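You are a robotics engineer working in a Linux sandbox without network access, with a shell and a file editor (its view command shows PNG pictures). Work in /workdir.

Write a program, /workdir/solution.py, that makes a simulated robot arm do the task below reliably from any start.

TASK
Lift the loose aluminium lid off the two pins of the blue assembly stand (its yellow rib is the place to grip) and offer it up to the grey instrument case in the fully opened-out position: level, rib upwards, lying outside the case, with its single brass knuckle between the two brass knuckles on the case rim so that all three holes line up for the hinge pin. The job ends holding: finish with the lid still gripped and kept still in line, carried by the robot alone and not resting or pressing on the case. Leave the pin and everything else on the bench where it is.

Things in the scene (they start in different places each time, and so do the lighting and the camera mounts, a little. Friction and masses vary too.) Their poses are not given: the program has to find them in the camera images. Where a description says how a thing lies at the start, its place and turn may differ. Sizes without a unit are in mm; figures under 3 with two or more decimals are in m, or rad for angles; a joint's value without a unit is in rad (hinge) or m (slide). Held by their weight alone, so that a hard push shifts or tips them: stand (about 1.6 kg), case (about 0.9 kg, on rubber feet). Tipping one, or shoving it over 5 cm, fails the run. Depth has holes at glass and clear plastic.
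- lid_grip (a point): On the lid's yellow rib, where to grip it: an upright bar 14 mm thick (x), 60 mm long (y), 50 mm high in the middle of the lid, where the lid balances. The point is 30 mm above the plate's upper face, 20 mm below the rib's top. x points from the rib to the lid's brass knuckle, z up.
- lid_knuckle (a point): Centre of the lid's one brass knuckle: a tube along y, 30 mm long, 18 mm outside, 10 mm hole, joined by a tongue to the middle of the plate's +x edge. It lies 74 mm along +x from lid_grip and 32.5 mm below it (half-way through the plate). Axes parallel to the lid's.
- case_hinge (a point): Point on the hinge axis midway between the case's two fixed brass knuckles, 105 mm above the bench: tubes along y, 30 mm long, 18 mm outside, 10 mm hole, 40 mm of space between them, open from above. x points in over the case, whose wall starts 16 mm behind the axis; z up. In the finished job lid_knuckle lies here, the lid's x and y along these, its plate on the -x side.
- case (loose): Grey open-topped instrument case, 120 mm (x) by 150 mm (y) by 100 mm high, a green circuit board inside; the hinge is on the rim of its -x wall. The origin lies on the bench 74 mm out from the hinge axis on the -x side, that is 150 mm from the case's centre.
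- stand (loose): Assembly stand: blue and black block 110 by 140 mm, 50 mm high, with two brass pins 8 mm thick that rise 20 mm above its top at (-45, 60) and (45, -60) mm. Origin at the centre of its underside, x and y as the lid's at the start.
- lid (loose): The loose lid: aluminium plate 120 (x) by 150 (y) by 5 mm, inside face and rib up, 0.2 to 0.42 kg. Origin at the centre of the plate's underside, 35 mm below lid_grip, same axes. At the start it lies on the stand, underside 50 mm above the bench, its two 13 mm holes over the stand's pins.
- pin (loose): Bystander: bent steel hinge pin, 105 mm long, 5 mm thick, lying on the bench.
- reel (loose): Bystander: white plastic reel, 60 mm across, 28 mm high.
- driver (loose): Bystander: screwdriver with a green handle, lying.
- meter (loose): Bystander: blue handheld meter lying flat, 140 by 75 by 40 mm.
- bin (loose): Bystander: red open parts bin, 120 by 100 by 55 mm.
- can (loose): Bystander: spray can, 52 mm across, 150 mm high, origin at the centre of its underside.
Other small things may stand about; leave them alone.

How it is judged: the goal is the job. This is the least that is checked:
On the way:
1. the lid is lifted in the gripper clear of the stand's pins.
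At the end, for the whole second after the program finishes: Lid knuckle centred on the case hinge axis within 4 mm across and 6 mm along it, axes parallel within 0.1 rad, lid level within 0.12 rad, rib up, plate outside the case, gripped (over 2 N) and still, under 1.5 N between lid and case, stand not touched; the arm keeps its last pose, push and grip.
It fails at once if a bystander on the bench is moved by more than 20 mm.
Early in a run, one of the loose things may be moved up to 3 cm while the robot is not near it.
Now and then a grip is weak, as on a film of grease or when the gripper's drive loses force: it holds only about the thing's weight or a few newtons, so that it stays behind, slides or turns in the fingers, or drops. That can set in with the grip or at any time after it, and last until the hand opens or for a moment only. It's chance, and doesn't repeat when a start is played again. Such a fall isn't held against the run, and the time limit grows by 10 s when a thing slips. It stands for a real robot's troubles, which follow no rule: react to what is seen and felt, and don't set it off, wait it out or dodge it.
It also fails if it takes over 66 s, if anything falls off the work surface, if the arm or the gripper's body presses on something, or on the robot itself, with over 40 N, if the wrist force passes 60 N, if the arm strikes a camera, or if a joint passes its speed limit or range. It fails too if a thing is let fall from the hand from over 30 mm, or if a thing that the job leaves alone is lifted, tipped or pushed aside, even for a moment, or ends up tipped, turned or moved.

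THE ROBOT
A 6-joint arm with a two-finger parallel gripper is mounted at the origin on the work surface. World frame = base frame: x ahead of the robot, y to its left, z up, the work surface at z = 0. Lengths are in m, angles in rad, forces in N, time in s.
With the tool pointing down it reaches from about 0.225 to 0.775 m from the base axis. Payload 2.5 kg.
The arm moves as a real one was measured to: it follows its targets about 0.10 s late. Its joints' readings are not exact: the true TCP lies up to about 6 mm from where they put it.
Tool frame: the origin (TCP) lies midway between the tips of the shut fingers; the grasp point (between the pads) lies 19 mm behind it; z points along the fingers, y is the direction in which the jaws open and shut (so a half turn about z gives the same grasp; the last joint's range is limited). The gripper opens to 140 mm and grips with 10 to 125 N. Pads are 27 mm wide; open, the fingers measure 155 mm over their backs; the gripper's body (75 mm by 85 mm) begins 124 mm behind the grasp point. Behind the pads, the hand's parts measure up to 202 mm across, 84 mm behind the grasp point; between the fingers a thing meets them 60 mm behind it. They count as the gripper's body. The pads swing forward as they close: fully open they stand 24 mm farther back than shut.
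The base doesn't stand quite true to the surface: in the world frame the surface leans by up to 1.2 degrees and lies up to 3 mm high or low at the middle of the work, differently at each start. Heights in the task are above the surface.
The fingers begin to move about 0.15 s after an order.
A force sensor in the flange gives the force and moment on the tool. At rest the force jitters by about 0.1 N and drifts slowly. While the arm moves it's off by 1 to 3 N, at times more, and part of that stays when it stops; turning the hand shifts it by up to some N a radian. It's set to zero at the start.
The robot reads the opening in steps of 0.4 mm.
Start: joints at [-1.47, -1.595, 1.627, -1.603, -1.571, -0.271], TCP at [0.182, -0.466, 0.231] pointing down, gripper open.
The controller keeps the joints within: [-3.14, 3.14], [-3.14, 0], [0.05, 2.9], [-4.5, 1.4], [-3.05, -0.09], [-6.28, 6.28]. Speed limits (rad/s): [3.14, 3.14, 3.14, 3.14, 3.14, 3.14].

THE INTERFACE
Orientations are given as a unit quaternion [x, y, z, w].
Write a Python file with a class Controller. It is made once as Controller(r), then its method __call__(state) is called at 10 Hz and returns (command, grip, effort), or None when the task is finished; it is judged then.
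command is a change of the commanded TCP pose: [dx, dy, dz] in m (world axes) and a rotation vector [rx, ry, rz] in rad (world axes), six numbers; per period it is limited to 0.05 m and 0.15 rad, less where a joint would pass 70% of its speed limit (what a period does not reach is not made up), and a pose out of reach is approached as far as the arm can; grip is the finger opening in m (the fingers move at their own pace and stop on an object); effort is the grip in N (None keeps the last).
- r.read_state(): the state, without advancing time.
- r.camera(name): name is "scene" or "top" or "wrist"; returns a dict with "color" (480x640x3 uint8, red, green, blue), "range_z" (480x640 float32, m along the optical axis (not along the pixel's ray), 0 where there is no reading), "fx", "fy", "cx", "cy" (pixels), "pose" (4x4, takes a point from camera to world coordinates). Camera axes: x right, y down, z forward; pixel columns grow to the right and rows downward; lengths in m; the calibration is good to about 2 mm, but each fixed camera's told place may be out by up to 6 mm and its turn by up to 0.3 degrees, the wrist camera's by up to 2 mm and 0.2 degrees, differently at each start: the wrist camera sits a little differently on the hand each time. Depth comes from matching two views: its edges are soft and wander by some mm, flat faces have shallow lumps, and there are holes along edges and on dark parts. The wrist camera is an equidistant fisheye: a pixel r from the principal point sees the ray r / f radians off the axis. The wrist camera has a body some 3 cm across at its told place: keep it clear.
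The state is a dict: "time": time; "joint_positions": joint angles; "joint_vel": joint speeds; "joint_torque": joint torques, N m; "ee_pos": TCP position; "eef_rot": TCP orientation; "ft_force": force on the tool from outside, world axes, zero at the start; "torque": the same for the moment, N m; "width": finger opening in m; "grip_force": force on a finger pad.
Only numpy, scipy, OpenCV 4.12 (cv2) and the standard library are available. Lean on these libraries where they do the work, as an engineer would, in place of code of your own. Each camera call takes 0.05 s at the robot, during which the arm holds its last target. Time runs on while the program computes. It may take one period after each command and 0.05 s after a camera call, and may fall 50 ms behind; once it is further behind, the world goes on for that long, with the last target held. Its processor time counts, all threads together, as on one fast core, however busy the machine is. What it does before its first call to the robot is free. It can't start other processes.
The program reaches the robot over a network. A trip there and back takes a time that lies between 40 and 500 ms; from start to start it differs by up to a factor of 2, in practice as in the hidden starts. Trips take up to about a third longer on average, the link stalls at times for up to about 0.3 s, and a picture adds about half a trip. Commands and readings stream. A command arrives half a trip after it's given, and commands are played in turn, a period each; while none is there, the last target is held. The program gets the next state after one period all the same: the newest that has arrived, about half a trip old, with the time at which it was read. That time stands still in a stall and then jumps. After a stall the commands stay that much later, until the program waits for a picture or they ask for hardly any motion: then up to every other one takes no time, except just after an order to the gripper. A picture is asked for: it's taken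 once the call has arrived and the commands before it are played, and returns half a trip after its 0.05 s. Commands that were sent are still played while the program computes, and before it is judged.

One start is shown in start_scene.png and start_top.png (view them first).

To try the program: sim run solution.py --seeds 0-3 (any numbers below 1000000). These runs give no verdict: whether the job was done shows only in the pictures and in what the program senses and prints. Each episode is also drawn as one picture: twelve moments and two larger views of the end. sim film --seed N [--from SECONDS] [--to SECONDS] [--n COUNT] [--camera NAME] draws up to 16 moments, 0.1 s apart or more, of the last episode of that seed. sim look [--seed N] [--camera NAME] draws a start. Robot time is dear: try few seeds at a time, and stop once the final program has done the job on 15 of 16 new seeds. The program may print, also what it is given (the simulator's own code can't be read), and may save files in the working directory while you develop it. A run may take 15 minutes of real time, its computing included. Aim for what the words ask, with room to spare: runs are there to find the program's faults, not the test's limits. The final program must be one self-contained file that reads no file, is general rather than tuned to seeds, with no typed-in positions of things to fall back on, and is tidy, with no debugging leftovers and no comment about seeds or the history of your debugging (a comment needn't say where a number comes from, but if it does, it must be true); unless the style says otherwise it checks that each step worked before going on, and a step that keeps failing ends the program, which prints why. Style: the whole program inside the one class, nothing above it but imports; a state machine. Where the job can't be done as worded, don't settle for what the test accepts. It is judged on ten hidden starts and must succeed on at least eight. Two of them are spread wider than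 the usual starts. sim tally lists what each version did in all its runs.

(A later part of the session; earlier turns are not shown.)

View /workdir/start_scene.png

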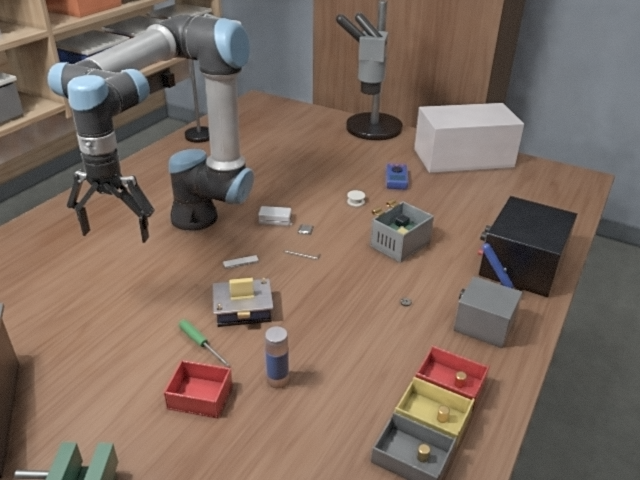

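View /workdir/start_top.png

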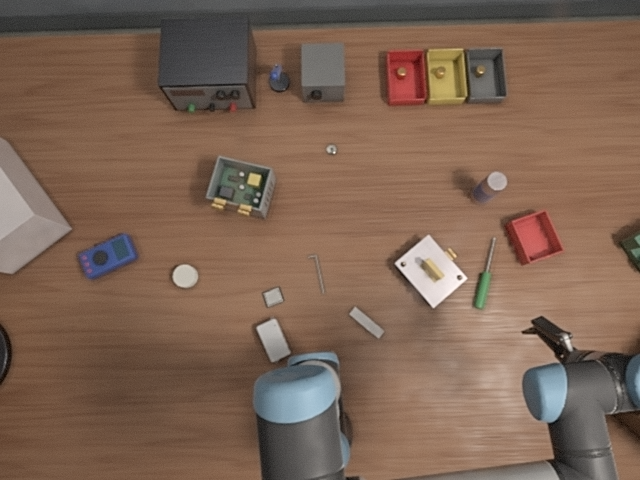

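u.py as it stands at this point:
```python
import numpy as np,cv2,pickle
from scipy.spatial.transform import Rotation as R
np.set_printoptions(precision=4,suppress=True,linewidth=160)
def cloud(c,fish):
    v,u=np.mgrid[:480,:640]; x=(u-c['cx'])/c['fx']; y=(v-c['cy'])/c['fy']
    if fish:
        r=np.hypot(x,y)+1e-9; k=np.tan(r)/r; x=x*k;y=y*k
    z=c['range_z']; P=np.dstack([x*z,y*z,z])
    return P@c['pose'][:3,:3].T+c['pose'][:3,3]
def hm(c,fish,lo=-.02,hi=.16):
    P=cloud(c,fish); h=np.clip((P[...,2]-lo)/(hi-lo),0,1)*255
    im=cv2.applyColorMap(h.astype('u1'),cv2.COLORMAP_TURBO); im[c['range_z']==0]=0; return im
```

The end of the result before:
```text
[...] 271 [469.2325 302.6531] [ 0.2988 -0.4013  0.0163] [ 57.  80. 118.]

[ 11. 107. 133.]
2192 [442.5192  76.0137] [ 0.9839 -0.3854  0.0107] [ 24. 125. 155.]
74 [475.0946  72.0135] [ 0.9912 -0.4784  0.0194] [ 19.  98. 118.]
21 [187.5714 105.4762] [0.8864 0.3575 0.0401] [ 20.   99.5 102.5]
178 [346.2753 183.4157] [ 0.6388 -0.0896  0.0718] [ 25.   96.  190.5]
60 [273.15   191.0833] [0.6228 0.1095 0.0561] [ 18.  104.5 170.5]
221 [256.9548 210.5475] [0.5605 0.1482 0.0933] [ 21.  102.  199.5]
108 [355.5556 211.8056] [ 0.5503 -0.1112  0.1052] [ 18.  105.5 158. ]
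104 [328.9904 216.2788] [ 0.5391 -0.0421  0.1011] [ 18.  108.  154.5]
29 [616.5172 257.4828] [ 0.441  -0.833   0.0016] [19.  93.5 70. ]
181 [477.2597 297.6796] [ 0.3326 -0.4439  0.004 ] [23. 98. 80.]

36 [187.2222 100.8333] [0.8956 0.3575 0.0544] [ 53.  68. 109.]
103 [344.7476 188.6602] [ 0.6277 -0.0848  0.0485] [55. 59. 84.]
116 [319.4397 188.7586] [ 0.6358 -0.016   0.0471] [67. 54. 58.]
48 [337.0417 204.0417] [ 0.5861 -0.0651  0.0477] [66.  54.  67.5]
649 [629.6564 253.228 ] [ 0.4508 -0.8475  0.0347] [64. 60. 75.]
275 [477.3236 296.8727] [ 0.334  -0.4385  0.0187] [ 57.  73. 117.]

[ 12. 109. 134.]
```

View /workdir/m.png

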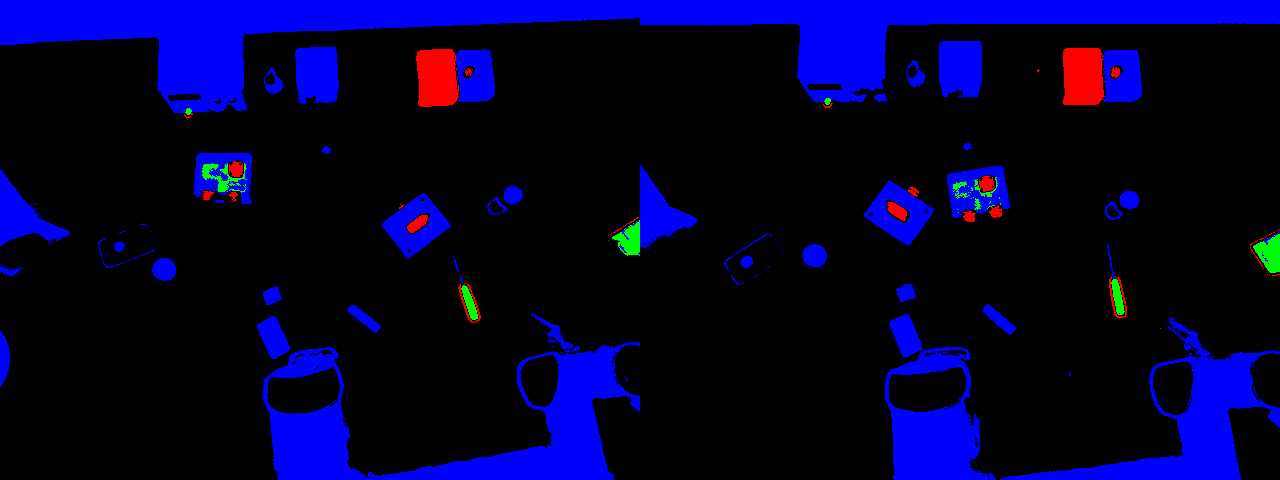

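```bash
cd /workdir; cat > p1.py <<'E'
import numpy as np, pickle, cv2
from scipy.spatial.transform import Rotation as R
class Controller:
    LID=[(-60,60,-75,75,55),(60,83,-15,15,58),(-7,7,-30,30,105)]
    CASE=[(14,138,-77,77,92),(24,128,-67,67,48),(-9,20,20,50,110),(-9,20,-50,-20,110)]
    def __init__(s,r): s.r=r; s.g=s.run(); s.w=.14; s.eff=60; s.log=[]; s.pics=[]
    def __call__(s,st):
        s.st=st; s.log.append(st); c=next(s.g,None)
        if c is None: pickle.dump((s.log,s.pics),open('/workdir/d/p1_%d.pkl'%(s.pics[0]['color'].sum()%1000),'wb'))
        return None if c is None else (c,s.w,s.eff)
    def cam(s,n):
        c=s.r.camera(n); c['st']=s.r.read_state(); c['name']=n; s.pics.append(c); return c
    def survey(s,c):
        v,u=np.mgrid[:480,:640]; z=c['range_z']
        P=(np.dstack([(u-c['cx'])/c['fx']*z,(v-c['cy'])/c['fy']*z,z])@c['pose'][:3,:3].T+c['pose'][:3,3])[z>0]
        P=P[(P[:,0]>.1)&(P[:,0]<.94)&(abs(P[:,1])<.7)]
        Q=P[::11];A=np.c_[Q[:,:2],np.ones(len(Q))];pl=np.zeros(3)
        for t in(.03,.012,.007):
            k=abs(Q[:,2]-A@pl)<t;pl=np.linalg.lstsq(A[k],Q[k,2],rcond=None)[0]
        s.pl=pl;h=P[:,2]-P[:,:2]@pl[:2]-pl[2]
        H=np.zeros((211,351),'f4');ij=np.round((P[:,:2]-[.1,-.7])/.004).astype(int);np.maximum.at(H,tuple(ij.T),h)
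        out=[]
        for M in(s.LID,s.CASE):
            cx=(M[0][0]+M[0][1])/2
            a,b=np.mgrid[-30:31,-30:31]*4.;best=[]
            for yaw in np.radians(np.arange(-180,180,5)):
                x=a*np.cos(yaw)+b*np.sin(yaw)+cx;y=-a*np.sin(yaw)+b*np.cos(yaw);T=np.zeros(a.shape,'f4')
                for x0,x1,y0,y1,hh in M:T[(x>x0)&(x<x1)&(y>y0)&(y<y1)]=hh/1e3
                m=cv2.dilate((T>0).astype('f4'),np.ones((7,7)));T=cv2.blur(T,(3,3))
                e=(cv2.filter2D(H*H,-1,m)-2*cv2.filter2D(H,-1,T*m)+(T*T*m).sum())/m.sum()
                i,j=np.unravel_index(e.argmin(),e.shape)
                best.append((e[i,j]**.5,.1+i*.004-cx/1e3*np.cos(yaw),-.7+j*.004-cx/1e3*np.sin(yaw),yaw))
            k=np.argmin([b[0] for b in best]);print(np.array(best[k]),np.array(best[(k+36)%72]));out.append(best[k][1:])
        return out
    def rot(s,yaw): return R.from_euler('xz',[np.pi,yaw-np.pi/2])
    def move(s,p,r,v=.3):
        d=np.array(p)-s.p;w=(r*s.q.inv()).as_rotvec();n=int(max(np.linalg.norm(d)/v,np.linalg.norm(w)/.8)*10)+4
        f=np.diff((1-np.cos(np.linspace(0,np.pi,n+1)))/2)
        for k in f: yield np.r_[d,w]*k
        s.p=np.array(p);s.q=r
        yield from s.wait(7)
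        print(s.st['time'],s.st['ee_pos']-s.p,(R.from_quat(s.st['eef_rot'])*r.inv()).as_rotvec(),s.st['ft_force'],s.st['width'],s.st['grip_force'])
    def wait(s,n):
        for i in range(n): yield np.zeros(6)
    def run(s):
        np.set_printoptions(precision=4,suppress=True)
        s.p=s.st['ee_pos'];s.q=R.from_quat(s.st['eef_rot'])
        (x,y,a),(X,Y,A)=s.survey(s.cam('top'))
        z=s.pl@[x,y,1];s.w=.07
        yield from s.move([x,y,.21],s.rot(a));s.cam('wrist')
        yield from s.move([x,y,z+.14],s.rot(a));s.cam('wrist')
        yield from s.move([x,y,z+.068],s.rot(a),.08);s.cam('wrist')
        s.w=0
        yield from s.wait(15);s.cam('wrist')
        yield from s.move([x,y,z+.16],s.rot(a),.08);s.cam('wrist')
        X-=.074*np.cos(A);Y-=.074*np.sin(A);z=s.pl@[X,Y,1]
        yield from s.move([X-.04*np.cos(A),Y-.04*np.sin(A),z+.16],s.rot(A),.2);s.cam('wrist')
        yield from s.move([X,Y,z+.15],s.rot(A),.2);s.cam('wrist')
        yield from s.move([X-.03*np.cos(A),Y-.03*np.sin(A),z+.15],s.rot(A),.2)
        yield from s.move([X-.03*np.cos(A),Y-.03*np.sin(A),z+.12],s.rot(A),.2);s.cam('wrist')
        yield from s.move([X,Y,z+.12],s.rot(A),.05);s.cam('wrist');s.cam('top');s.cam('scene')
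E
python3 -c "
from u import *
import p1,glob,time
for f in glob.glob('d/p0*'):
    t=time.process_time();p1.Controller(None).survey(pickle.load(open(f,'rb'))['top']);print(time.process_time()-t)"; sim run p1.py --seeds 0
```

```text
[ 0.0115  0.564   0.148  -0.6109] [0.015  0.568  0.148  2.5307]
[ 0.0252  0.5372 -0.0812  0.1745] [ 0.0327  0.6668 -0.0588 -2.9671]
1.175989579
[ 0.0117  0.516  -0.268   0.6109] [ 0.0149  0.516  -0.268  -2.5307]
[ 0.0277  0.4617 -0.3076  0.6109] [ 0.0286  0.5783 -0.2244 -2.5307]
1.1550946509999998
seed 0: ran (24.33 s, 1.22 s of it while the program computed)
  peaks (forces smoothed over 0.04 s; joint_speed as a share of its limit): {'wrist_N': 14.47, 'joint_speed': 0.5}
  printed:
    [ 0.0115  0.564   0.148  -0.6109] [0.015  0.568  0.148  2.5307]
    [ 0.0252  0.5372 -0.0812  0.1745] [ 0.0327  0.6668 -0.0588 -2.9671]
    4.8583 [-0. -0. -0.] [-0.      0.0001 -0.    ] [ 5.8004 -5.3723 -0.0913] 0.06993 0.0
    6.4333 [-0.  0. -0.] [-0.  0.  0.] [ 6.1467 -4.7132  0.3711] 0.06993 0.0
    8.7083 [-0.  0.  0.] [-0.  0.  0.] [ 6.0959 -5.1925  0.716 ] 0.06993 0.0
    13.0083 [-0.0002  0.     -0.0004] [-0.     0.001  0.   ] [ 6.6601 -4.8575 -4.2219] 0.011718000000000001 60.84736704826355
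    15.7917 [-0.0002  0.0001 -0.0003] [ 0.0005  0.0008 -0.    ] [ 1.8532  0.0092 -4.2101] 0.011718000000000001 60.76035261154175
    17.375 [-0.0002  0.0001 -0.0003] [ 0.0005  0.0009 -0.    ] [ 1.1971 -0.6392 -3.729 ] 0.011718000000000001 60.81061363220215
    18.875 [-0.0002  0.0001 -0.0003] [0.0005 0.0008 0.    ] [ 1.9526 -0.3941 -3.6835] 0.011718000000000001 60.809690952301025
    20.0667 [-0.0002  0.0002 -0.0003] [0.0005 0.0008 0.    ] [ 1.6109 -0.2615 -3.2314] 0.011718000000000001 60.80989480018616
    22.0583 [-0.0008 -0.     -0.0005] [ 0.0001  0.0022 -0.0001] [-3.3331 -1.3409 -3.2854] 0.011718000000000001 60.826680064201355
seed 0 drawn, picture: /workdir/pics/film_3_0.png
1 run
```

```bash
cd /workdir; python3 -c "
from u import *
import glob
log,pics=pickle.load(open(glob.glob('d/p1*')[0],'rb'))
w=[p for p in pics if p['name']=='wrist']
im=[p['color'][...,::-1] for p in w]+[hm(w[i],1) for i in (0,5,6,7)]
cv2.imwrite('m.png',np.vstack([np.hstack(im[i:i+3]) for i in (0,3,6,9)]))
for s in log[80:130]:print(s['time'],s['ee_pos'],s['ft_force'],s['torque'],s['width'],round(s['grip_force'],1))
"
```

View /workdir/m.png

```text
10.2 [0.5642 0.1484 0.073 ] [ 5.579  -3.378   6.3301] [0.7488 0.4356 0.0223] 0.011718000000000001 61.1
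10.2833 [0.5642 0.1484 0.073 ] [ 5.8057 -3.0662  6.2989] [0.7548 0.4409 0.0217] 0.011718000000000001 61.1
10.3917 [0.5642 0.1484 0.073 ] [ 5.6401 -3.2075  6.0102] [0.7618 0.4392 0.0301] 0.011718000000000001 61.1
10.5 [0.5642 0.1484 0.073 ] [ 5.6489 -3.1612  6.4197] [0.7627 0.4317 0.0294] 0.011718000000000001 61.1
10.8917 [0.5642 0.1484 0.073 ] [ 5.5705 -3.3444  6.5799] [0.7516 0.4427 0.0288] 0.011718000000000001 61.1
11.0083 [0.5642 0.1484 0.0731] [ 6.1547 -2.9197  4.3218] [0.8074 0.1927 0.0214] 0.011718000000000001 61.2
11.1 [0.5639 0.1483 0.0734] [ 5.7076 -4.6973 -3.3054] [ 0.1678 -0.01    0.0167] 0.011718000000000001 60.9
11.2083 [0.5636 0.148  0.0756] [ 5.7864 -4.2987 -5.0006] [-0.0757 -0.1155  0.0291] 0.011718000000000001 60.8
11.3083 [0.5636 0.148  0.08  ] [ 5.9159 -5.1391 -4.6726] [-0.1127 -0.1393  0.0204] 0.011718000000000001 60.8
11.4167 [0.5637 0.148  0.0864] [ 6.1356 -5.6259 -5.36  ] [-0.1185 -0.1588  0.0259] 0.011718000000000001 60.8
11.5 [0.5637 0.148  0.0921] [ 6.2038 -4.9325 -5.2485] [-0.1271 -0.2052  0.0209] 0.011718000000000001 60.8
11.6167 [0.5637 0.148  0.1012] [ 5.8394 -5.226  -4.1659] [-0.1363 -0.2017  0.0212] 0.011718000000000001 60.8
11.6833 [0.5637 0.148  0.1067] [ 6.3474 -5.5062 -3.7928] [-0.1324 -0.1863  0.0147] 0.011718000000000001 60.8
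11.8 [0.5638 0.148  0.1176] [ 6.2887 -4.7892 -4.1261] [-0.1215 -0.1786  0.0147] 0.011718000000000001 60.8
11.9 [0.5638 0.148  0.1271] [ 6.8174 -5.2836 -4.396 ] [-0.1322 -0.182   0.0215] 0.011718000000000001 60.8
12.0 [0.5638 0.148  0.1362] [ 6.4018 -5.4425 -4.6685] [-0.1295 -0.1784  0.0103] 0.011718000000000001 60.8
12.1167 [0.5638 0.148  0.1459] [ 6.5406 -5.0297 -3.8853] [-0.13   -0.1844  0.0219] 0.011718000000000001 60.8
12.2 [0.5638 0.148  0.1518] [ 6.2922 -5.1568 -3.5376] [-0.1349 -0.1602  0.0066] 0.011718000000000001 60.8
12.3167 [0.5638 0.148  0.1582] [ 6.3663 -4.5653 -4.1149] [-0.1259 -0.1689  0.0179] 0.011718000000000001 60.8
12.4167 [0.5638 0.148  0.1619] [ 5.583  -4.5334 -4.187 ] [-0.1308 -0.1538  0.0175] 0.011718000000000001 60.8
12.5 [0.5638 0.148  0.1635] [ 6.6303 -4.6584 -3.9752] [-0.1259 -0.1835  0.0242] 0.011718000000000001 60.8
12.5917 [0.5638 0.148  0.1641] [ 6.3131 -4.6253 -4.311 ] [-0.1307 -0.1922  0.0298] 0.011718000000000001 60.8
12.7083 [0.5638 0.148  0.1642] [ 6.545  -4.7446 -4.2392] [-0.1307 -0.1877  0.0173] 0.011718000000000001 60.8
12.8167 [0.5637 0.148  0.1642] [ 6.4879 -4.7843 -4.4549] [-0.125  -0.1766  0.0154] 0.011718000000000001 60.8
12.875 [0.5638 0.148  0.1642] [ 6.3994 -4.5818 -4.2437] [-0.1311 -0.1801  0.019 ] 0.011718000000000001 60.8
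13.0083 [0.5638 0.148  0.1642] [ 6.6601 -4.8575 -4.2219] [-0.1193 -0.175   0.0152] 0.011718000000000001 60.8
13.3917 [0.5638 0.148  0.1642] [ 6.6818 -4.7612 -4.177 ] [-0.1243 -0.1799  0.0184] 0.011718000000000001 60.8
13.4833 [0.5637 0.1479 0.1642] [ 6.4661 -4.2593 -4.3146] [-0.0708 -0.2376  0.0149] 0.011718000000000001 60.8
13.5917 [0.5627 0.1462 0.1641] [ 7.0212 -3.9775 -4.3896] [ 0.0162 -0.2543  0.0221] 0.011718000000000001 60.8
13.6833 [0.5603 0.1419 0.1641] [ 7.2302 -3.3626 -3.7622] [ 0.0349 -0.2707  0.0085] 0.011718000000000001 60.8
13.775 [0.5563 0.1347 0.164 ] [ 6.4672 -3.5251 -2.9279] [ 0.0563 -0.2684  0.0204] 0.011718000000000001 60.8
13.8833 [0.5495 0.1224 0.1639] [ 5.7016 -3.7092 -4.1983] [ 0.058  -0.2409  0.0229] 0.011718000000000001 60.8
13.9917 [0.5407 0.1066 0.1637] [ 5.3338 -2.7048 -2.437 ] [ 0.0425 -0.2184  0.0253] 0.011718000000000001 60.8
14.0667 [0.5337 0.0939 0.1636] [ 6.227  -1.8804 -2.9768] [ 0.0141 -0.1969  0.0027] 0.011718000000000001 60.8
14.1917 [0.5205 0.0702 0.1634] [ 5.2282 -2.2567 -4.0876] [ 0.0059 -0.1664  0.0243] 0.011718000000000001 60.8
14.2917 [0.509  0.0496 0.1632] [ 5.3322 -1.4114 -3.403 ] [ 0.0081 -0.1484  0.0048] 0.011718000000000001 60.8
14.3833 [0.4981 0.0299 0.163 ] [ 4.9525 -2.9923 -3.6877] [-0.0229 -0.1183  0.0048] 0.011718000000000001 60.8
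14.4667 [0.488  0.0119 0.1628] [ 4.7762 -1.4606 -3.026 ] [-0.0353 -0.0902  0.0158] 0.011718000000000001 60.8
14.5833 [ 0.4742 -0.0127  0.1625] [ 4.2462 -1.1686 -4.9342] [-0.0425 -0.0419  0.0016] 0.011718000000000001 60.8
14.6833 [ 0.4632 -0.0323  0.1623] [ 2.6789 -1.0623 -3.7679] [-0.0301  0.0188  0.0081] 0.011718000000000001 60.8
14.7667 [ 0.4551 -0.0468  0.1621] [ 3.049  -0.1323 -2.5469] [-0.0083 -0.0429  0.0069] 0.011718000000000001 60.8
14.8583 [ 0.4466 -0.0619  0.1619] [ 1.7296 -1.1386 -4.5951] [-0.037  -0.0204 -0.001 ] 0.011718000000000001 60.8
14.9833 [ 0.4369 -0.0792  0.1617] [ 1.1209 -0.6904 -4.4214] [-0.1163  0.0443  0.0132] 0.011718000000000001 60.7
15.0833 [ 0.4311 -0.0896  0.1616] [ 1.0398 -0.028  -3.7968] [-0.1295  0.0464  0.0061] 0.011718000000000001 60.7
15.15 [ 0.4283 -0.0946  0.1615] [ 0.9199  0.0547 -4.1247] [-0.0409  0.0161  0.0037] 0.011718000000000001 60.7
15.2833 [ 0.4252 -0.0999  0.1614] [ 1.6587 -0.3969 -4.006 ] [-0.0773  0.0384  0.0214] 0.011718000000000001 60.7
15.3667 [ 0.4248 -0.1008  0.1614] [ 1.6203 -0.0966 -4.1821] [ 0.0115 -0.0021 -0.0002] 0.011718000000000001 60.8
15.475 [ 0.4247 -0.1009  0.1614] [ 1.6804 -0.0982 -4.2492] [ 0.0398 -0.011   0.0065] 0.011718000000000001 60.8
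15.5917 [ 0.4247 -0.1009  0.1614] [ 1.4782 -0.1006 -3.9032] [ 0.0401 -0.0054  0.0073] 0.011718000000000001 60.8
15.6833 [ 0.4247 -0.1009  0.1614] [ 1.9604 -0.0099 -4.0606] [ 0.0338 -0.0255  0.0025] 0.011718000000000001 60.8
```

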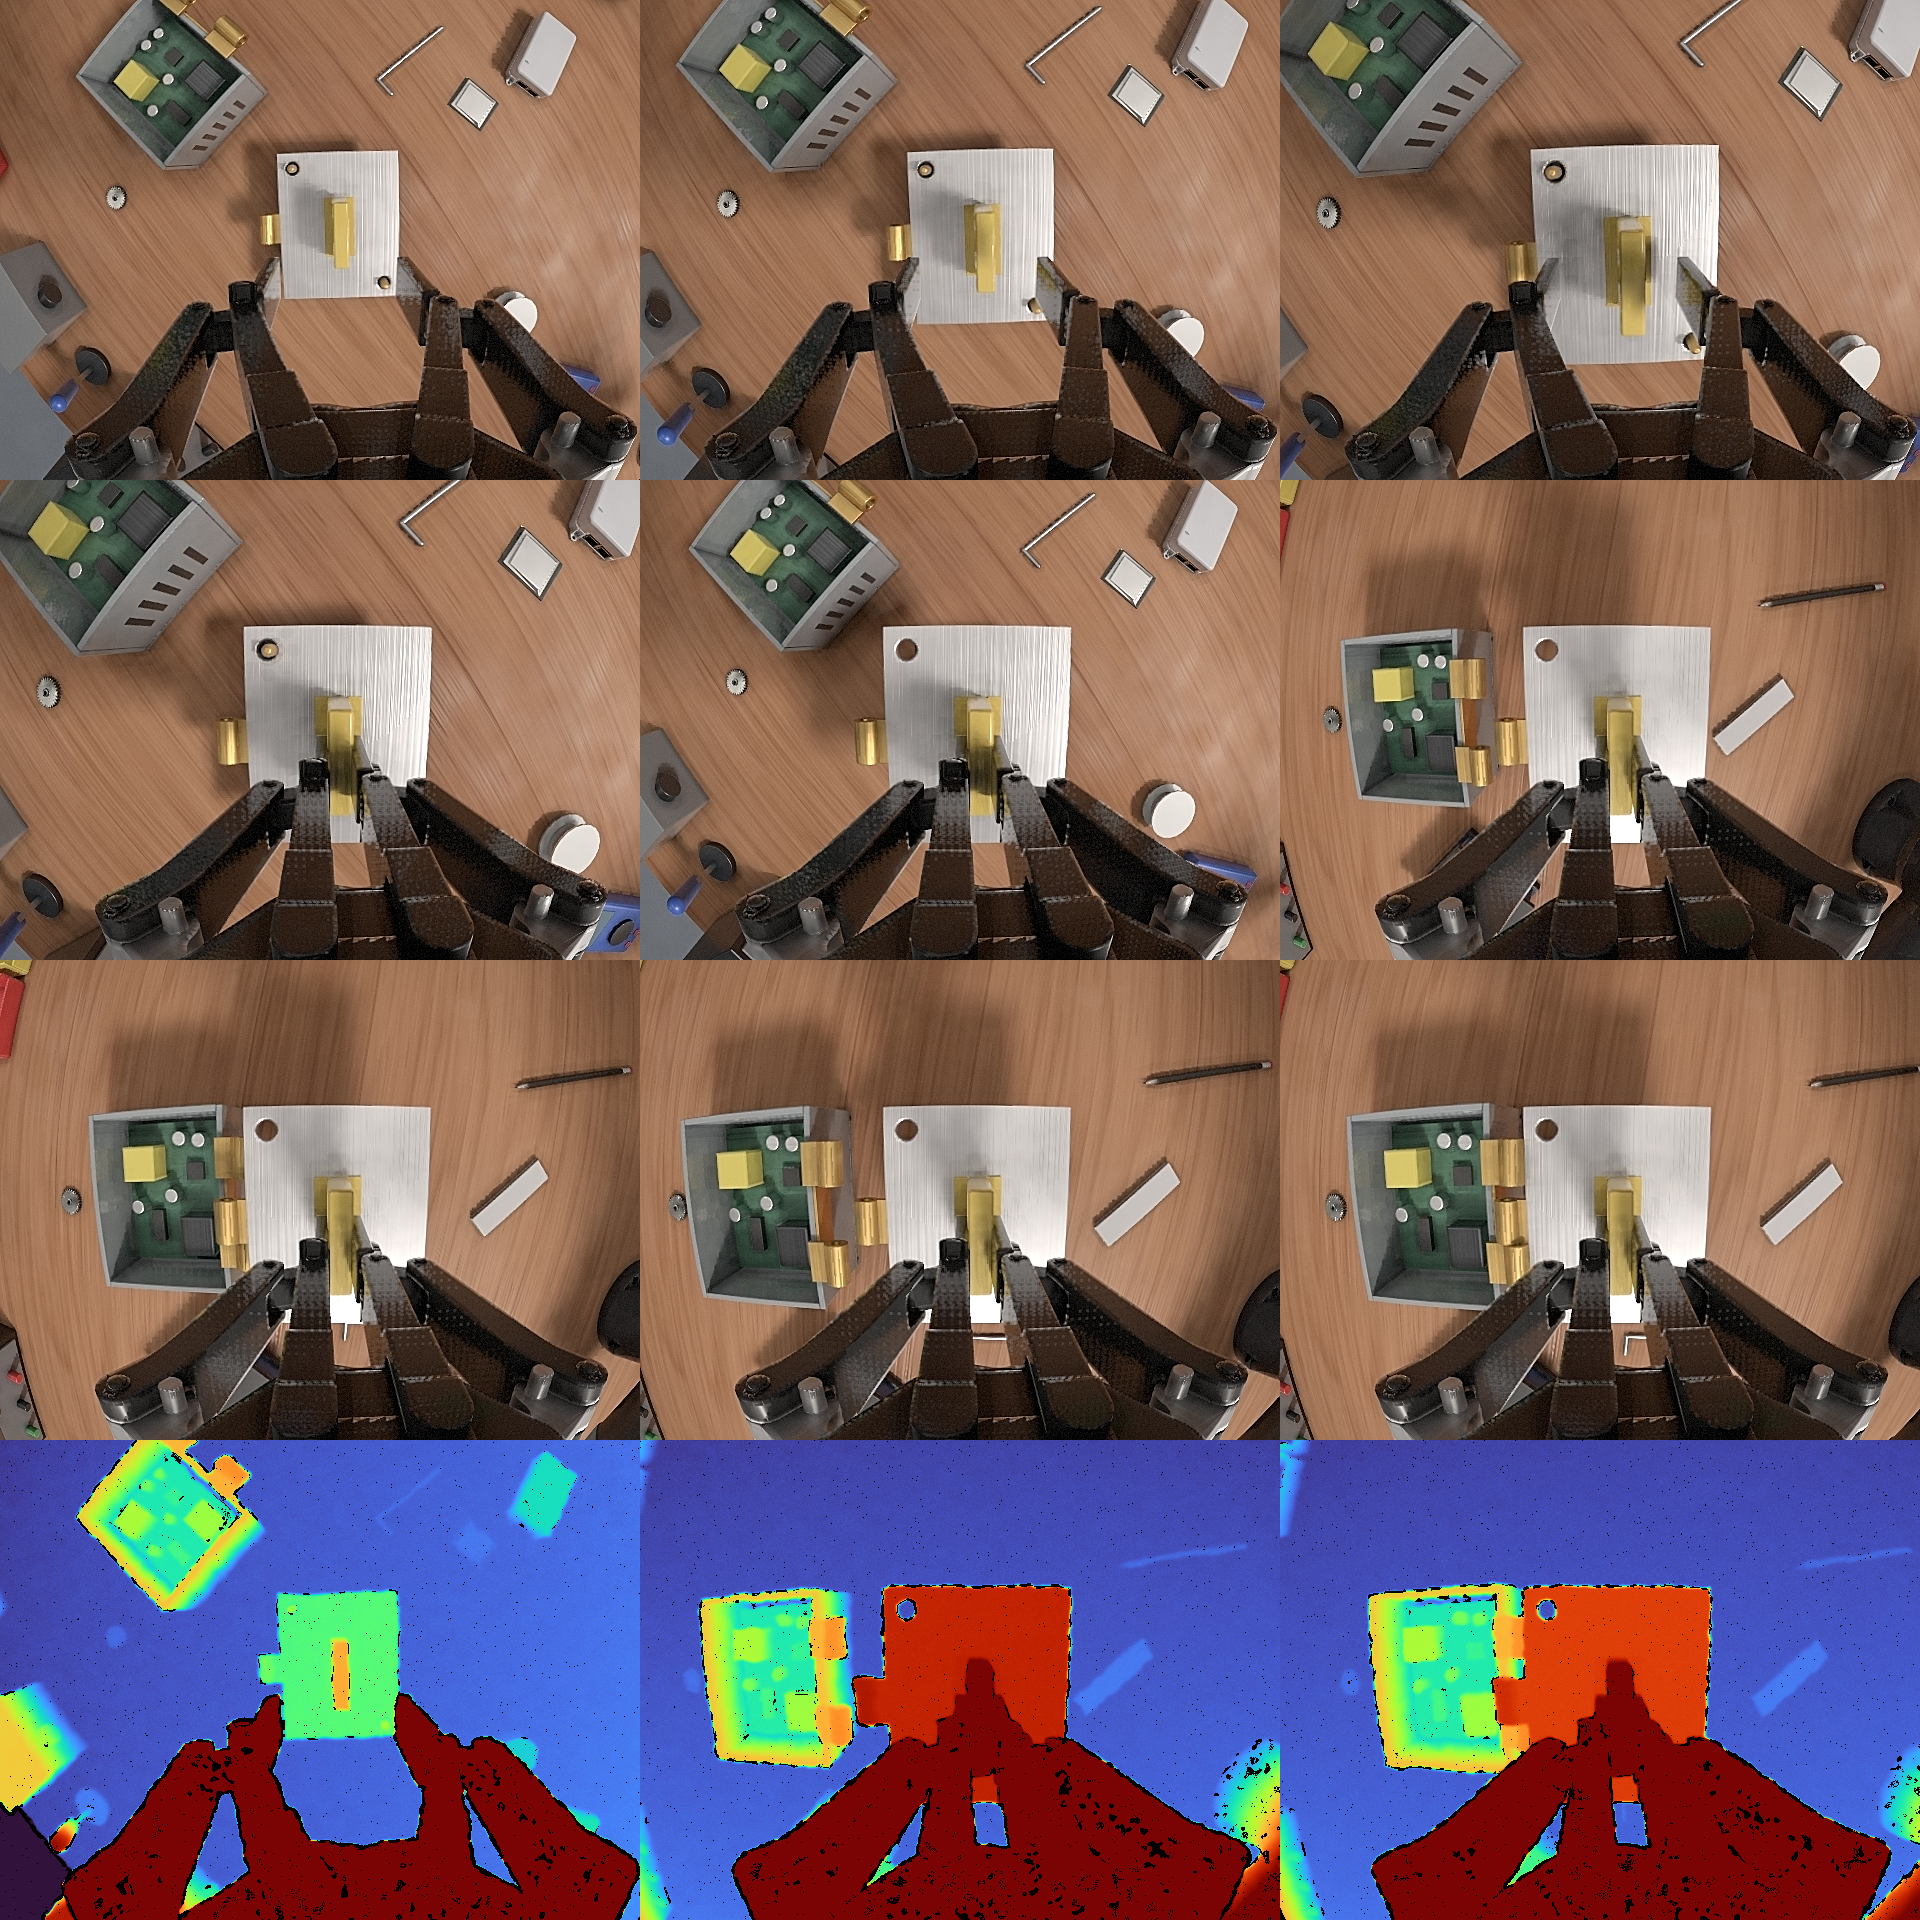

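```bash
cd /workdir; python3 -c "
from u import *
import glob
log,pics=pickle.load(open(glob.glob('d/p1*')[0],'rb'))
w=[p for p in pics if p['name']=='wrist']
im=[cv2.resize(a[130:360,30:290],None,fx=3.7,fy=3.7,interpolation=2) for a in [w[7]['color'][...,::-1],w[8]['color'][...,::-1],hm(w[7],1,.07,.15),hm(w[8],1,.07,.15)]]
cv2.imwrite('m.png',np.vstack([np.hstack(im[i:i+2]) for i in (0,2)]))
for p in w:
  P=cloud(p,1);print(np.median(P[160:200,360:390].reshape(-1,3),0),p['st']['ee_pos'])
  Q=P[p['range_z']>0][::7];A=np.c_[Q[:,:2]-[.5,0],np.ones(len(Q))];pl=np.zeros(3)
  for t in(.03,.012,.005,.003):
    k=(abs(Q[:,2]-A@pl)<t)&(np.hypot(*(Q-p['st']['ee_pos'])[:,:2].T)<.3);pl=np.linalg.lstsq(A[k],Q[k,2],rcond=None)[0]
  print('   ',pl,(Q[k,2]-A[k]@pl).std())
for s in log[-25:]:print(s['time'],s['ee_pos'],s['ft_force'],s['torque'],s['width'],round(s['grip_force'],1))
"
```

View /workdir/m.png

View /workdir/pics/film_3_0.png

```text
[0.5009 0.1303 0.0549] [0.564 0.148 0.21 ]
    [-0.0082  0.0132 -0.0019] 0.000895865419098629
[0.5063 0.1227 0.0549] [0.564  0.148  0.1446]
    [-0.0082  0.0131 -0.0017] 0.00084194017271588
[0.5124 0.1145 0.0549] [0.564  0.148  0.0726]
    [-0.0082  0.0133 -0.0015] 0.0007839800689799832
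[0.5126 0.1149 0.0549] [0.5642 0.1484 0.073 ]
    [-0.0083  0.0131 -0.0015] 0.000784824713613301
[0.512  0.1145 0.146 ] [0.5638 0.148  0.1642]
    [-0.0079  0.0134 -0.0018] 0.0008685988527435144
[ 0.4118 -0.1611  0.1432] [ 0.4247 -0.1009  0.1614]
    [-0.0047  0.0191 -0.0011] 0.0008498501889153226
[ 0.4512 -0.1542  0.1332] [ 0.4641 -0.0939  0.1514]
    [-0.0049  0.0189 -0.0011] 0.000839325106371215
[ 0.4216 -0.1593  0.1032] [ 0.4345 -0.0991  0.1214]
    [-0.0047  0.0191 -0.001 ] 0.0008057587480619802
[ 0.4506 -0.1543  0.1031] [ 0.4635 -0.0941  0.1212]
    [-0.0046  0.0191 -0.0009] 0.0008200347307995751
19.375 [ 0.4346 -0.0992  0.1375] [ 1.2082 -0.5209 -4.1511] [ 0.015  -0.0316 -0.0003] 0.011718000000000001 60.8
19.475 [ 0.4345 -0.0991  0.1292] [ 1.2141 -0.4182 -3.9446] [ 0.0341 -0.0352 -0.0067] 0.011718000000000001 60.8
19.5667 [ 0.4344 -0.099   0.1239] [ 1.8026 -0.4046 -3.8325] [ 0.0367 -0.0143  0.0034] 0.011718000000000001 60.8
19.6667 [ 0.4344 -0.099   0.1216] [ 1.2648  0.1678 -3.7876] [ 0.0324 -0.0158  0.0164] 0.011718000000000001 60.8
19.775 [ 0.4345 -0.0991  0.1214] [ 1.3556 -0.2007 -3.1939] [ 0.0364 -0.0125  0.008 ] 0.011718000000000001 60.8
19.8417 [ 0.4345 -0.0991  0.1214] [ 1.589  -0.0322 -3.2198] [ 0.0278 -0.0116  0.0109] 0.011718000000000001 60.8
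19.975 [ 0.4345 -0.0991  0.1214] [ 1.4759 -0.3185 -3.2441] [ 0.0342 -0.0133  0.014 ] 0.011718000000000001 60.8
20.0667 [ 0.4345 -0.0991  0.1214] [ 1.6109 -0.2615 -3.2314] [ 0.0454 -0.0126  0.0152] 0.011718000000000001 60.8
20.4667 [ 0.4345 -0.0991  0.1214] [ 1.4495 -0.3163 -3.1811] [ 0.0297 -0.003   0.0059] 0.011718000000000001 60.8
20.575 [ 0.4346 -0.0991  0.1214] [ 1.5144 -0.1643 -3.1963] [0.0335 0.0013 0.0015] 0.011718000000000001 60.8
20.675 [ 0.4352 -0.099   0.1214] [ 1.354  -0.2433 -3.6931] [0.0189 0.0422 0.0102] 0.011718000000000001 60.8
20.775 [ 0.437  -0.0987  0.1214] [ 0.6786 -0.4525 -3.588 ] [ 0.0227  0.0377 -0.0029] 0.011718000000000001 60.8
20.8667 [ 0.4397 -0.0982  0.1214] [ 0.9465 -0.4538 -3.9089] [ 0.0184  0.041  -0.0122] 0.011718000000000001 60.8
20.975 [ 0.4439 -0.0975  0.1214] [ 1.3109 -0.6243 -4.1377] [ 0.0201  0.015  -0.0051] 0.011718000000000001 60.8
21.0583 [ 0.4475 -0.0968  0.1214] [ 0.8123 -0.8328 -3.9575] [ 0.0163  0.018  -0.0067] 0.011718000000000001 60.8
21.1667 [ 0.4524 -0.096   0.1214] [ 1.3955 -0.5309 -3.5426] [-0.056  -0.0021 -0.0188] 0.011718000000000001 60.8
21.2667 [ 0.4566 -0.0953  0.1214] [ 1.5743 -0.6098 -3.7458] [-0.126  -0.0312 -0.0404] 0.011718000000000001 60.8
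21.3667 [ 0.4601 -0.0947  0.1214] [ 1.1573 -0.8305 -3.4745] [-0.1756 -0.0244 -0.042 ] 0.011718000000000001 60.8
21.4583 [ 0.4624 -0.0943  0.1215] [ 1.1826 -0.5355 -4.29  ] [-0.211  -0.0464 -0.0558] 0.011718000000000001 60.8
21.5667 [ 0.4633 -0.0942  0.1213] [-3.2547 -1.7401 -3.153 ] [-0.5885  1.6264  0.0482] 0.011718000000000001 60.9
21.6583 [ 0.4635 -0.0941  0.1212] [-3.3611 -1.433  -3.3953] [-0.4132  1.5719  0.0429] 0.011718000000000001 60.8
21.7583 [ 0.4635 -0.0941  0.1212] [-3.4939 -1.3881 -3.2313] [-0.4082  1.6033  0.0409] 0.011718000000000001 60.8
21.875 [ 0.4635 -0.0941  0.1212] [-3.4235 -1.6199 -3.7178] [-0.4215  1.5894  0.0426] 0.011718000000000001 60.8
21.9583 [ 0.4635 -0.0941  0.1212] [-3.1689 -1.2886 -3.3912] [-0.4011  1.5997  0.0316] 0.011718000000000001 60.8
22.0583 [ 0.4635 -0.0941  0.1212] [-3.3331 -1.3409 -3.2854] [-0.4122  1.6182  0.033 ] 0.011718000000000001 60.8
```

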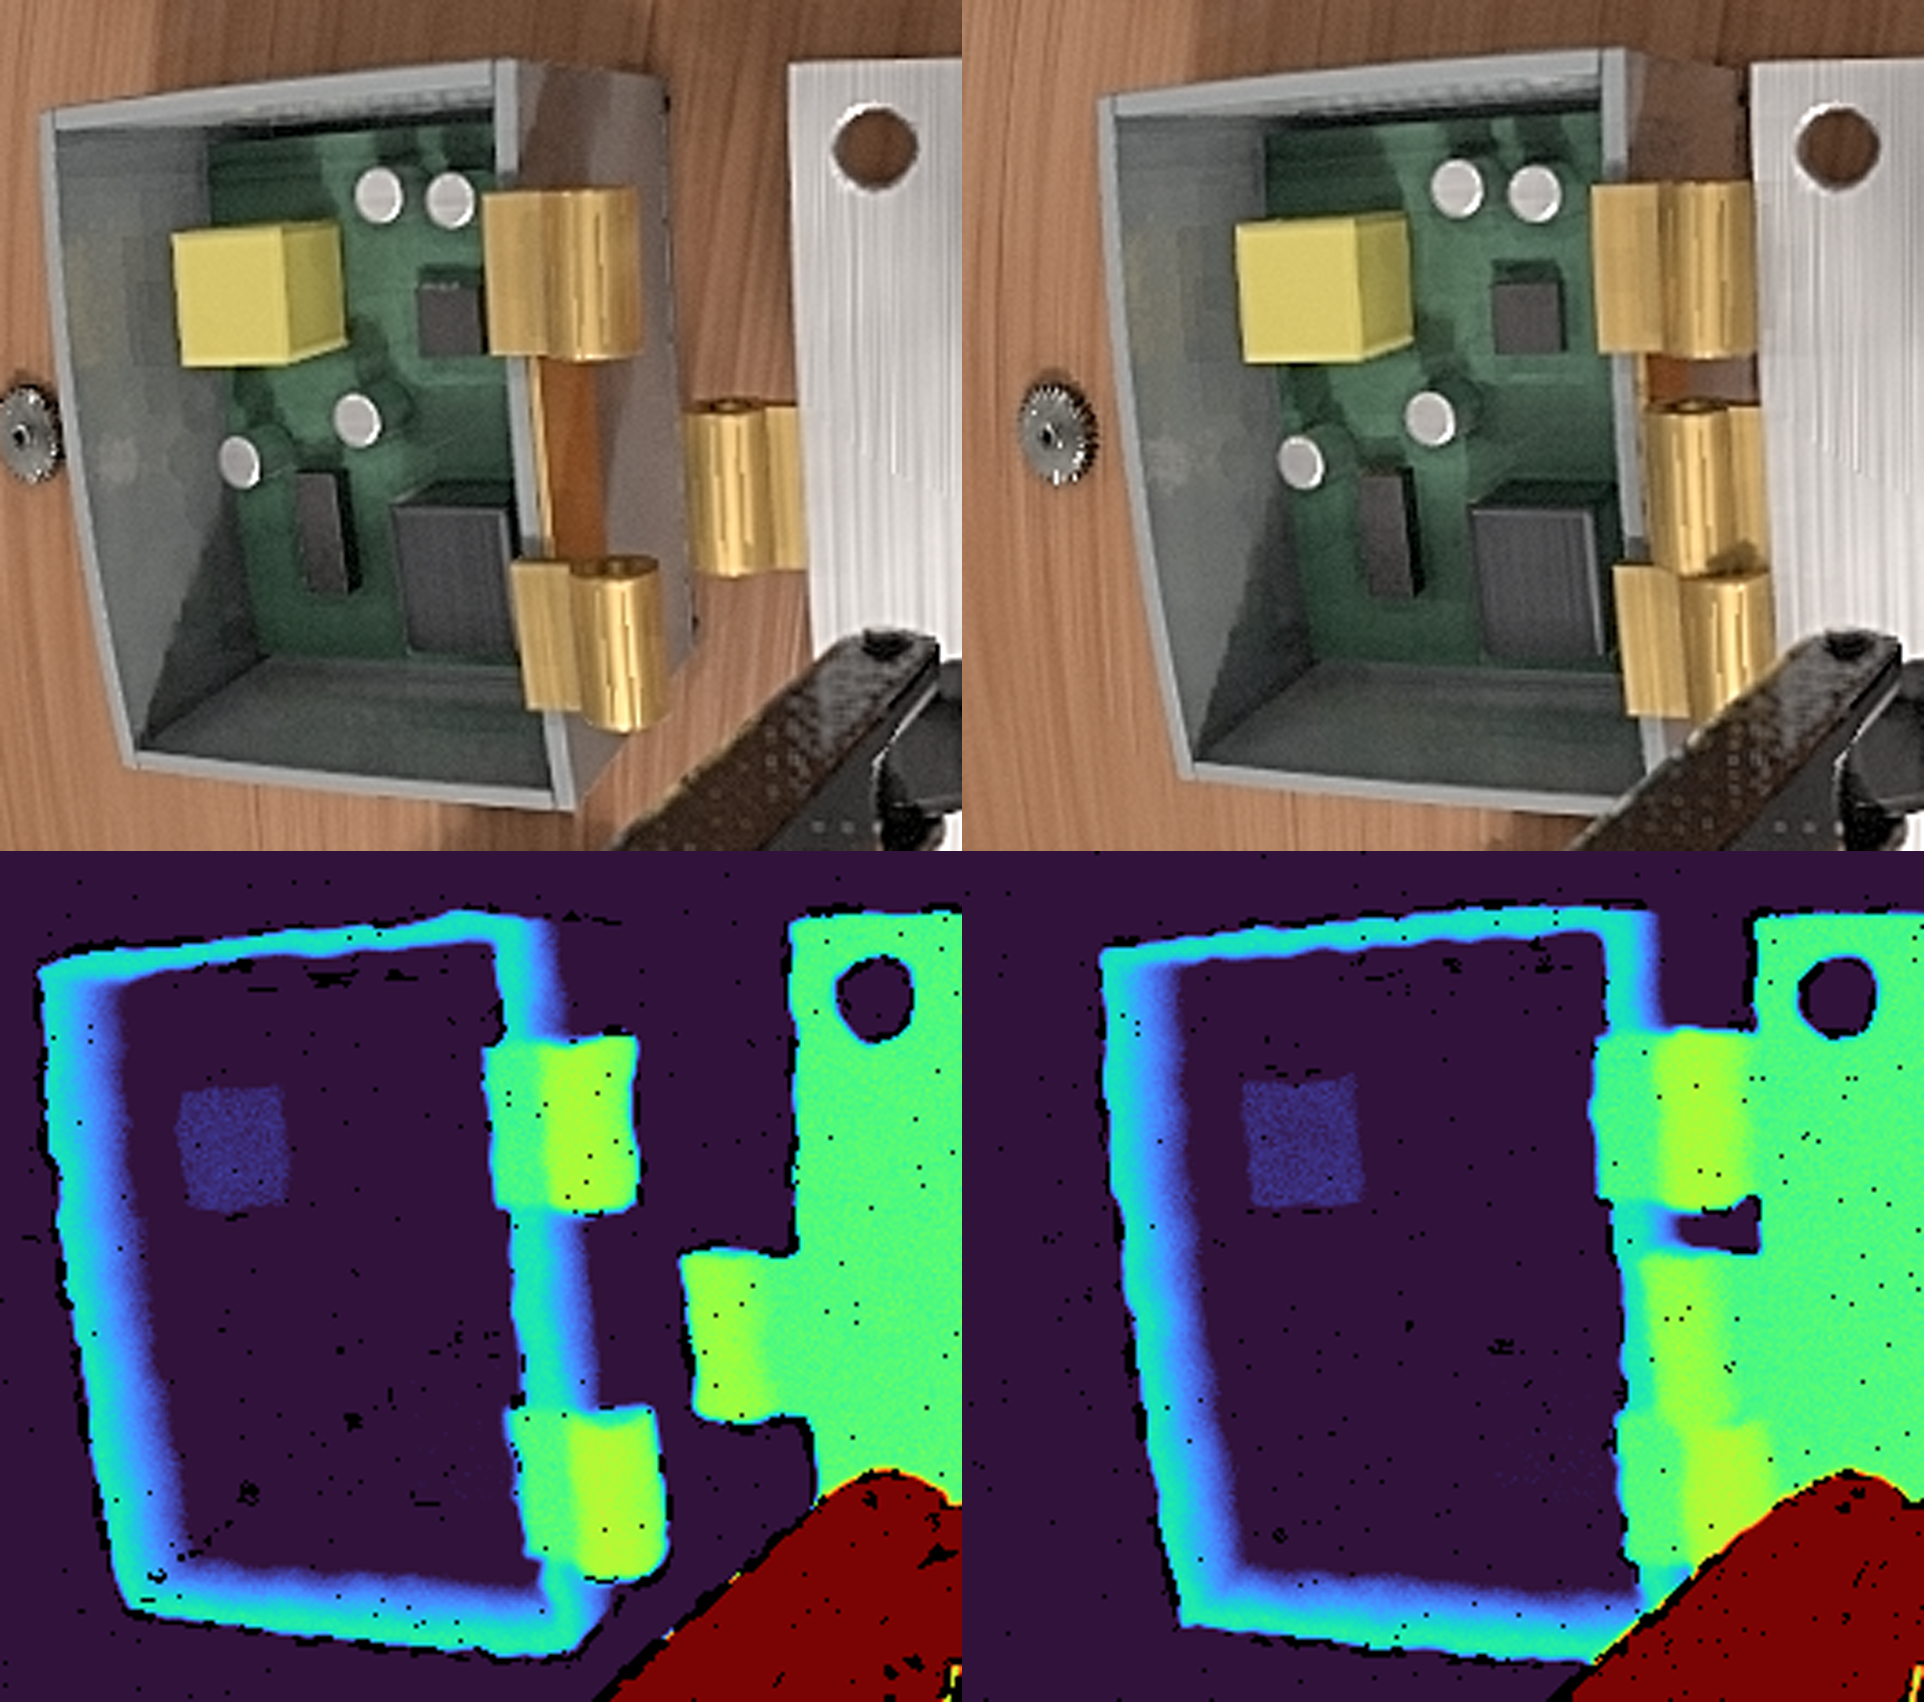

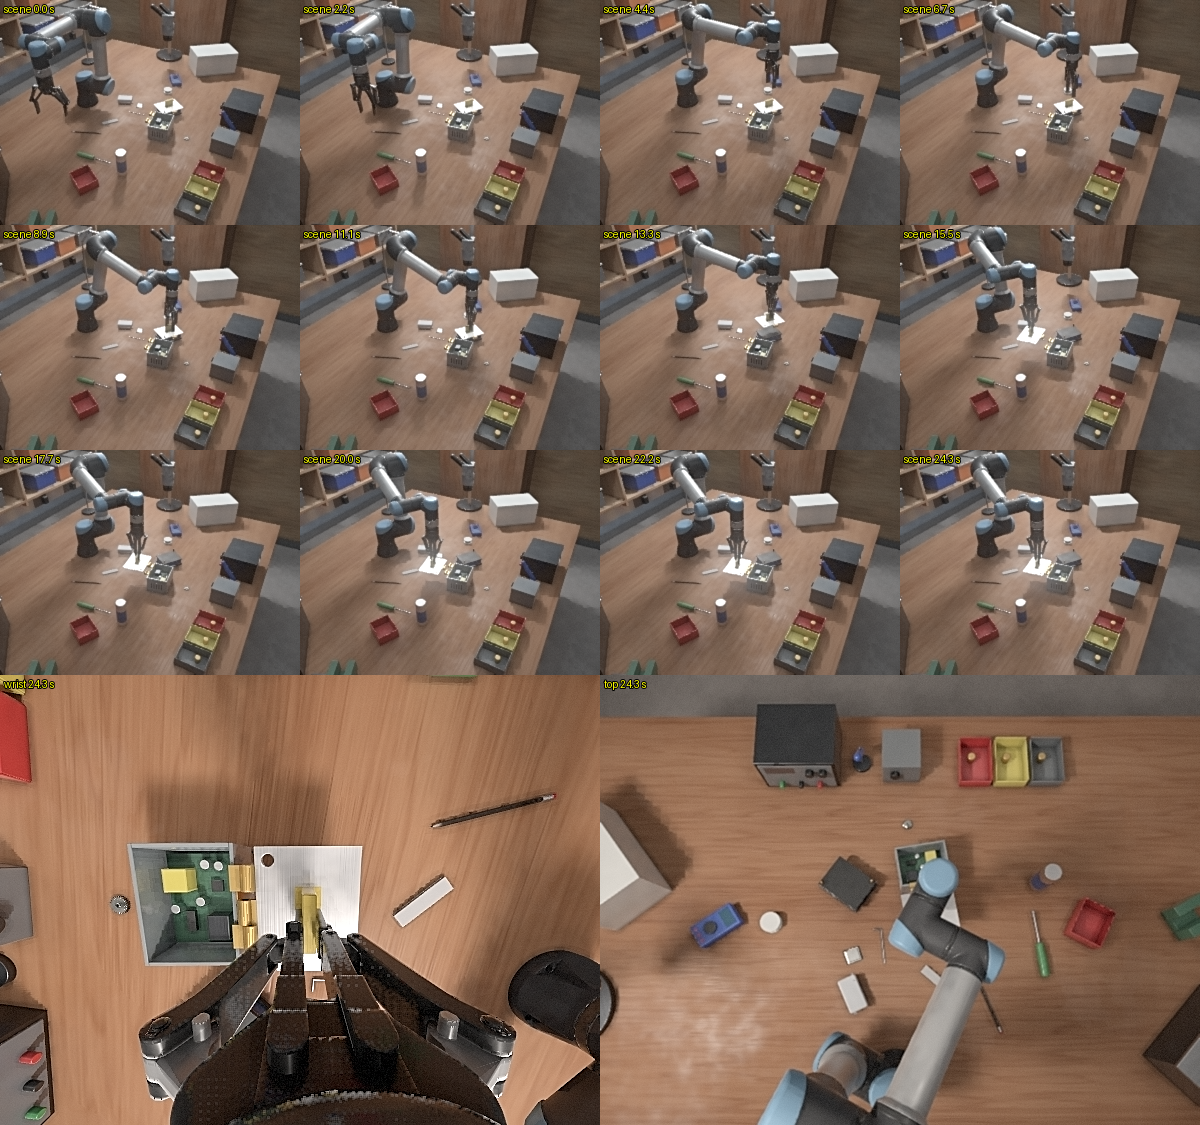

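```bash
cd /workdir; python3 -c "
from u import *
import glob
log,pics=pickle.load(open(glob.glob('d/p1*')[0],'rb'))
w=[p for p in pics if p['name']=='wrist']
for i in (0,7):
  p=w[i];P=cloud(p,1)[p['range_z']>0];T=(P-p['st']['ee_pos'])@R.from_quat(p['st']['eef_rot']).as_matrix()
  print('width',p['st']['width'])
  for z in np.arange(-.14,0,.01):
    k=(T[:,2]>z)&(T[:,2]<z+.01)&(abs(T[:,0])<.05)&(abs(T[:,1])<.12)
    if k.sum()>20:print(round(z,2),np.percentile(T[k,1],[1,99]),np.percentile(T[k,0],[1,99]))
for y in np.arange(-.02,.02,.002):
  k=(T[:,1]>y)&(T[:,1]<y+.002)&(abs(T[:,0]-.024)<.005);print(round(y,3),np.percentile(T[k,2],[10,50,90]) if k.any() else '')
for s in log[66:82]:print(s['time'],s['ft_force'],s['torque'],round(s['width'],4),round(s['grip_force'],1))
"
```

```text
width 0.06993
-0.14 [-0.0649  0.0622] [-0.0195  0.0161]
-0.13 [-0.0639  0.0631] [-0.0221  0.0122]
-0.12 [-0.0644  0.0649] [-0.0208  0.0124]
-0.11 [-0.0654  0.0669] [-0.0231  0.0123]
-0.1 [-0.0661  0.0741] [-0.0272  0.0121]
-0.09 [-0.0661  0.0637] [-0.0182  0.0125]
-0.08 [-0.0696  0.0716] [-0.0298  0.0185]
-0.07 [-0.0689  0.0609] [-0.0227  0.0166]
-0.06 [-0.0737  0.068 ] [-0.0267  0.0138]
-0.05 [-0.0681  0.0628] [-0.0303  0.0136]
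-0.04 [-0.0696  0.0429] [-0.0172  0.0134]
-0.03 [-0.0629  0.0439] [-0.0224  0.0136]
-0.02 [-0.0531  0.0458] [-0.0201  0.0133]
-0.01 [-0.0763  0.0481] [-0.0329  0.0126]
0.0 [-0.0988  0.0552] [-0.0309  0.0109]
width 0.011718000000000001
-0.14 [-0.0531  0.0529] [-0.0123  0.0166]
-0.13 [-0.0486  0.0497] [-0.0157  0.0121]
-0.12 [-0.0475  0.0474] [-0.0163  0.0123]
-0.11 [-0.0466  0.0454] [-0.0165  0.0121]
-0.1 [-0.044   0.0474] [-0.0185  0.012 ]
-0.09 [-0.04   0.039] [-0.0167  0.0123]
-0.08 [-0.0411  0.039 ] [-0.0221  0.0186]
-0.07 [-0.0458  0.0441] [-0.0225  0.0186]
-0.06 [-0.0466  0.0534] [-0.0292  0.0163]
-0.05 [-0.047   0.0779] [-0.038  0.014]
-0.04 [-0.0117  0.0163] [-0.0238  0.0327]
-0.03 [-0.0348  0.0391] [-0.0425  0.0342]
-0.02 [-0.0436  0.0456] [-0.0469  0.0342]
-0.01 [-0.0499  0.0471] [-0.0477  0.034 ]
0.0 [-0.1017  0.0468] [-0.0471  0.0471]
-0.02 [-0.1725 -0.164   0.0191]
-0.018 [-0.175  -0.1697  0.0186]
-0.016 [-0.1769 -0.1703  0.0175]
-0.014 [-0.1762 -0.1701  0.0165]
-0.012 [-0.1759 -0.1684  0.0164]
-0.01 [-0.1756 -0.1707  0.0147]
-0.008 [-0.1734 -0.0296 -0.0033]
-0.006 [-0.0324 -0.0317 -0.031 ]
-0.004 [-0.0327 -0.0318 -0.031 ]
-0.002 [-0.0326 -0.0319 -0.031 ]
-0.0 [-0.0325 -0.0318 -0.031 ]
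0.002 [-0.0325 -0.0318 -0.031 ]
0.004 [-0.0313 -0.0283 -0.0205]
0.006 [-0.1744 -0.1688 -0.0193]
0.008 [-0.1764 -0.1697 -0.1639]
0.01 [-0.1769 -0.1707  0.0148]
0.012 [-0.1769 -0.1716  0.0163]
0.014 [-0.176  -0.1708  0.0173]
0.016 [-0.1734 -0.1679  0.0178]
0.018 [0.0171 0.0179 0.0185]
8.5083 [ 6.025  -4.9885  0.6441] [-0.1797 -0.1953  0.015 ] 0.0699 0.0
8.6083 [ 5.947  -5.1131  0.8213] [-0.1956 -0.1869  0.021 ] 0.0699 0.0
8.7083 [ 6.0959 -5.1925  0.716 ] [-0.1958 -0.1975  0.0071] 0.0699 0.0
9.0917 [ 5.8756 -4.9626  0.8071] [-0.1808 -0.1932  0.0202] 0.0699 0.0
9.1917 [ 5.8863 -5.1983  0.8244] [-0.1941 -0.1861  0.0188] 0.0699 0.0
9.2917 [ 6.2314 -5.118   0.5548] [-0.1904 -0.1974  0.0138] 0.0692 0.0
9.3917 [ 5.9097 -4.9191  0.6278] [-0.1806 -0.1913  0.0213] 0.0457 0.0
9.45 [ 6.0738 -5.0749  0.5559] [-0.1787 -0.1785  0.0096] 0.031 0.0
9.5833 [ 5.9345 -3.3607  5.9627] [0.7138 0.3099 0.0218] 0.0117 61.1
9.675 [ 5.4614 -3.3977  6.2773] [0.7559 0.4319 0.0169] 0.0117 61.1
9.8 [ 5.6203 -3.0998  6.1679] [0.742  0.4467 0.0282] 0.0117 61.1
9.8917 [ 5.4691 -3.4109  6.272 ] [0.748  0.447  0.0203] 0.0117 61.1
10.0 [ 5.7022 -3.3291  6.3091] [0.7596 0.4413 0.0247] 0.0117 61.1
10.0917 [ 5.4942 -3.3001  6.4048] [0.7519 0.4259 0.0285] 0.0117 61.1
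10.2 [ 5.579  -3.378   6.3301] [0.7488 0.4356 0.0223] 0.0117 61.1
10.2833 [ 5.8057 -3.0662  6.2989] [0.7548 0.4409 0.0217] 0.0117 61.1
```

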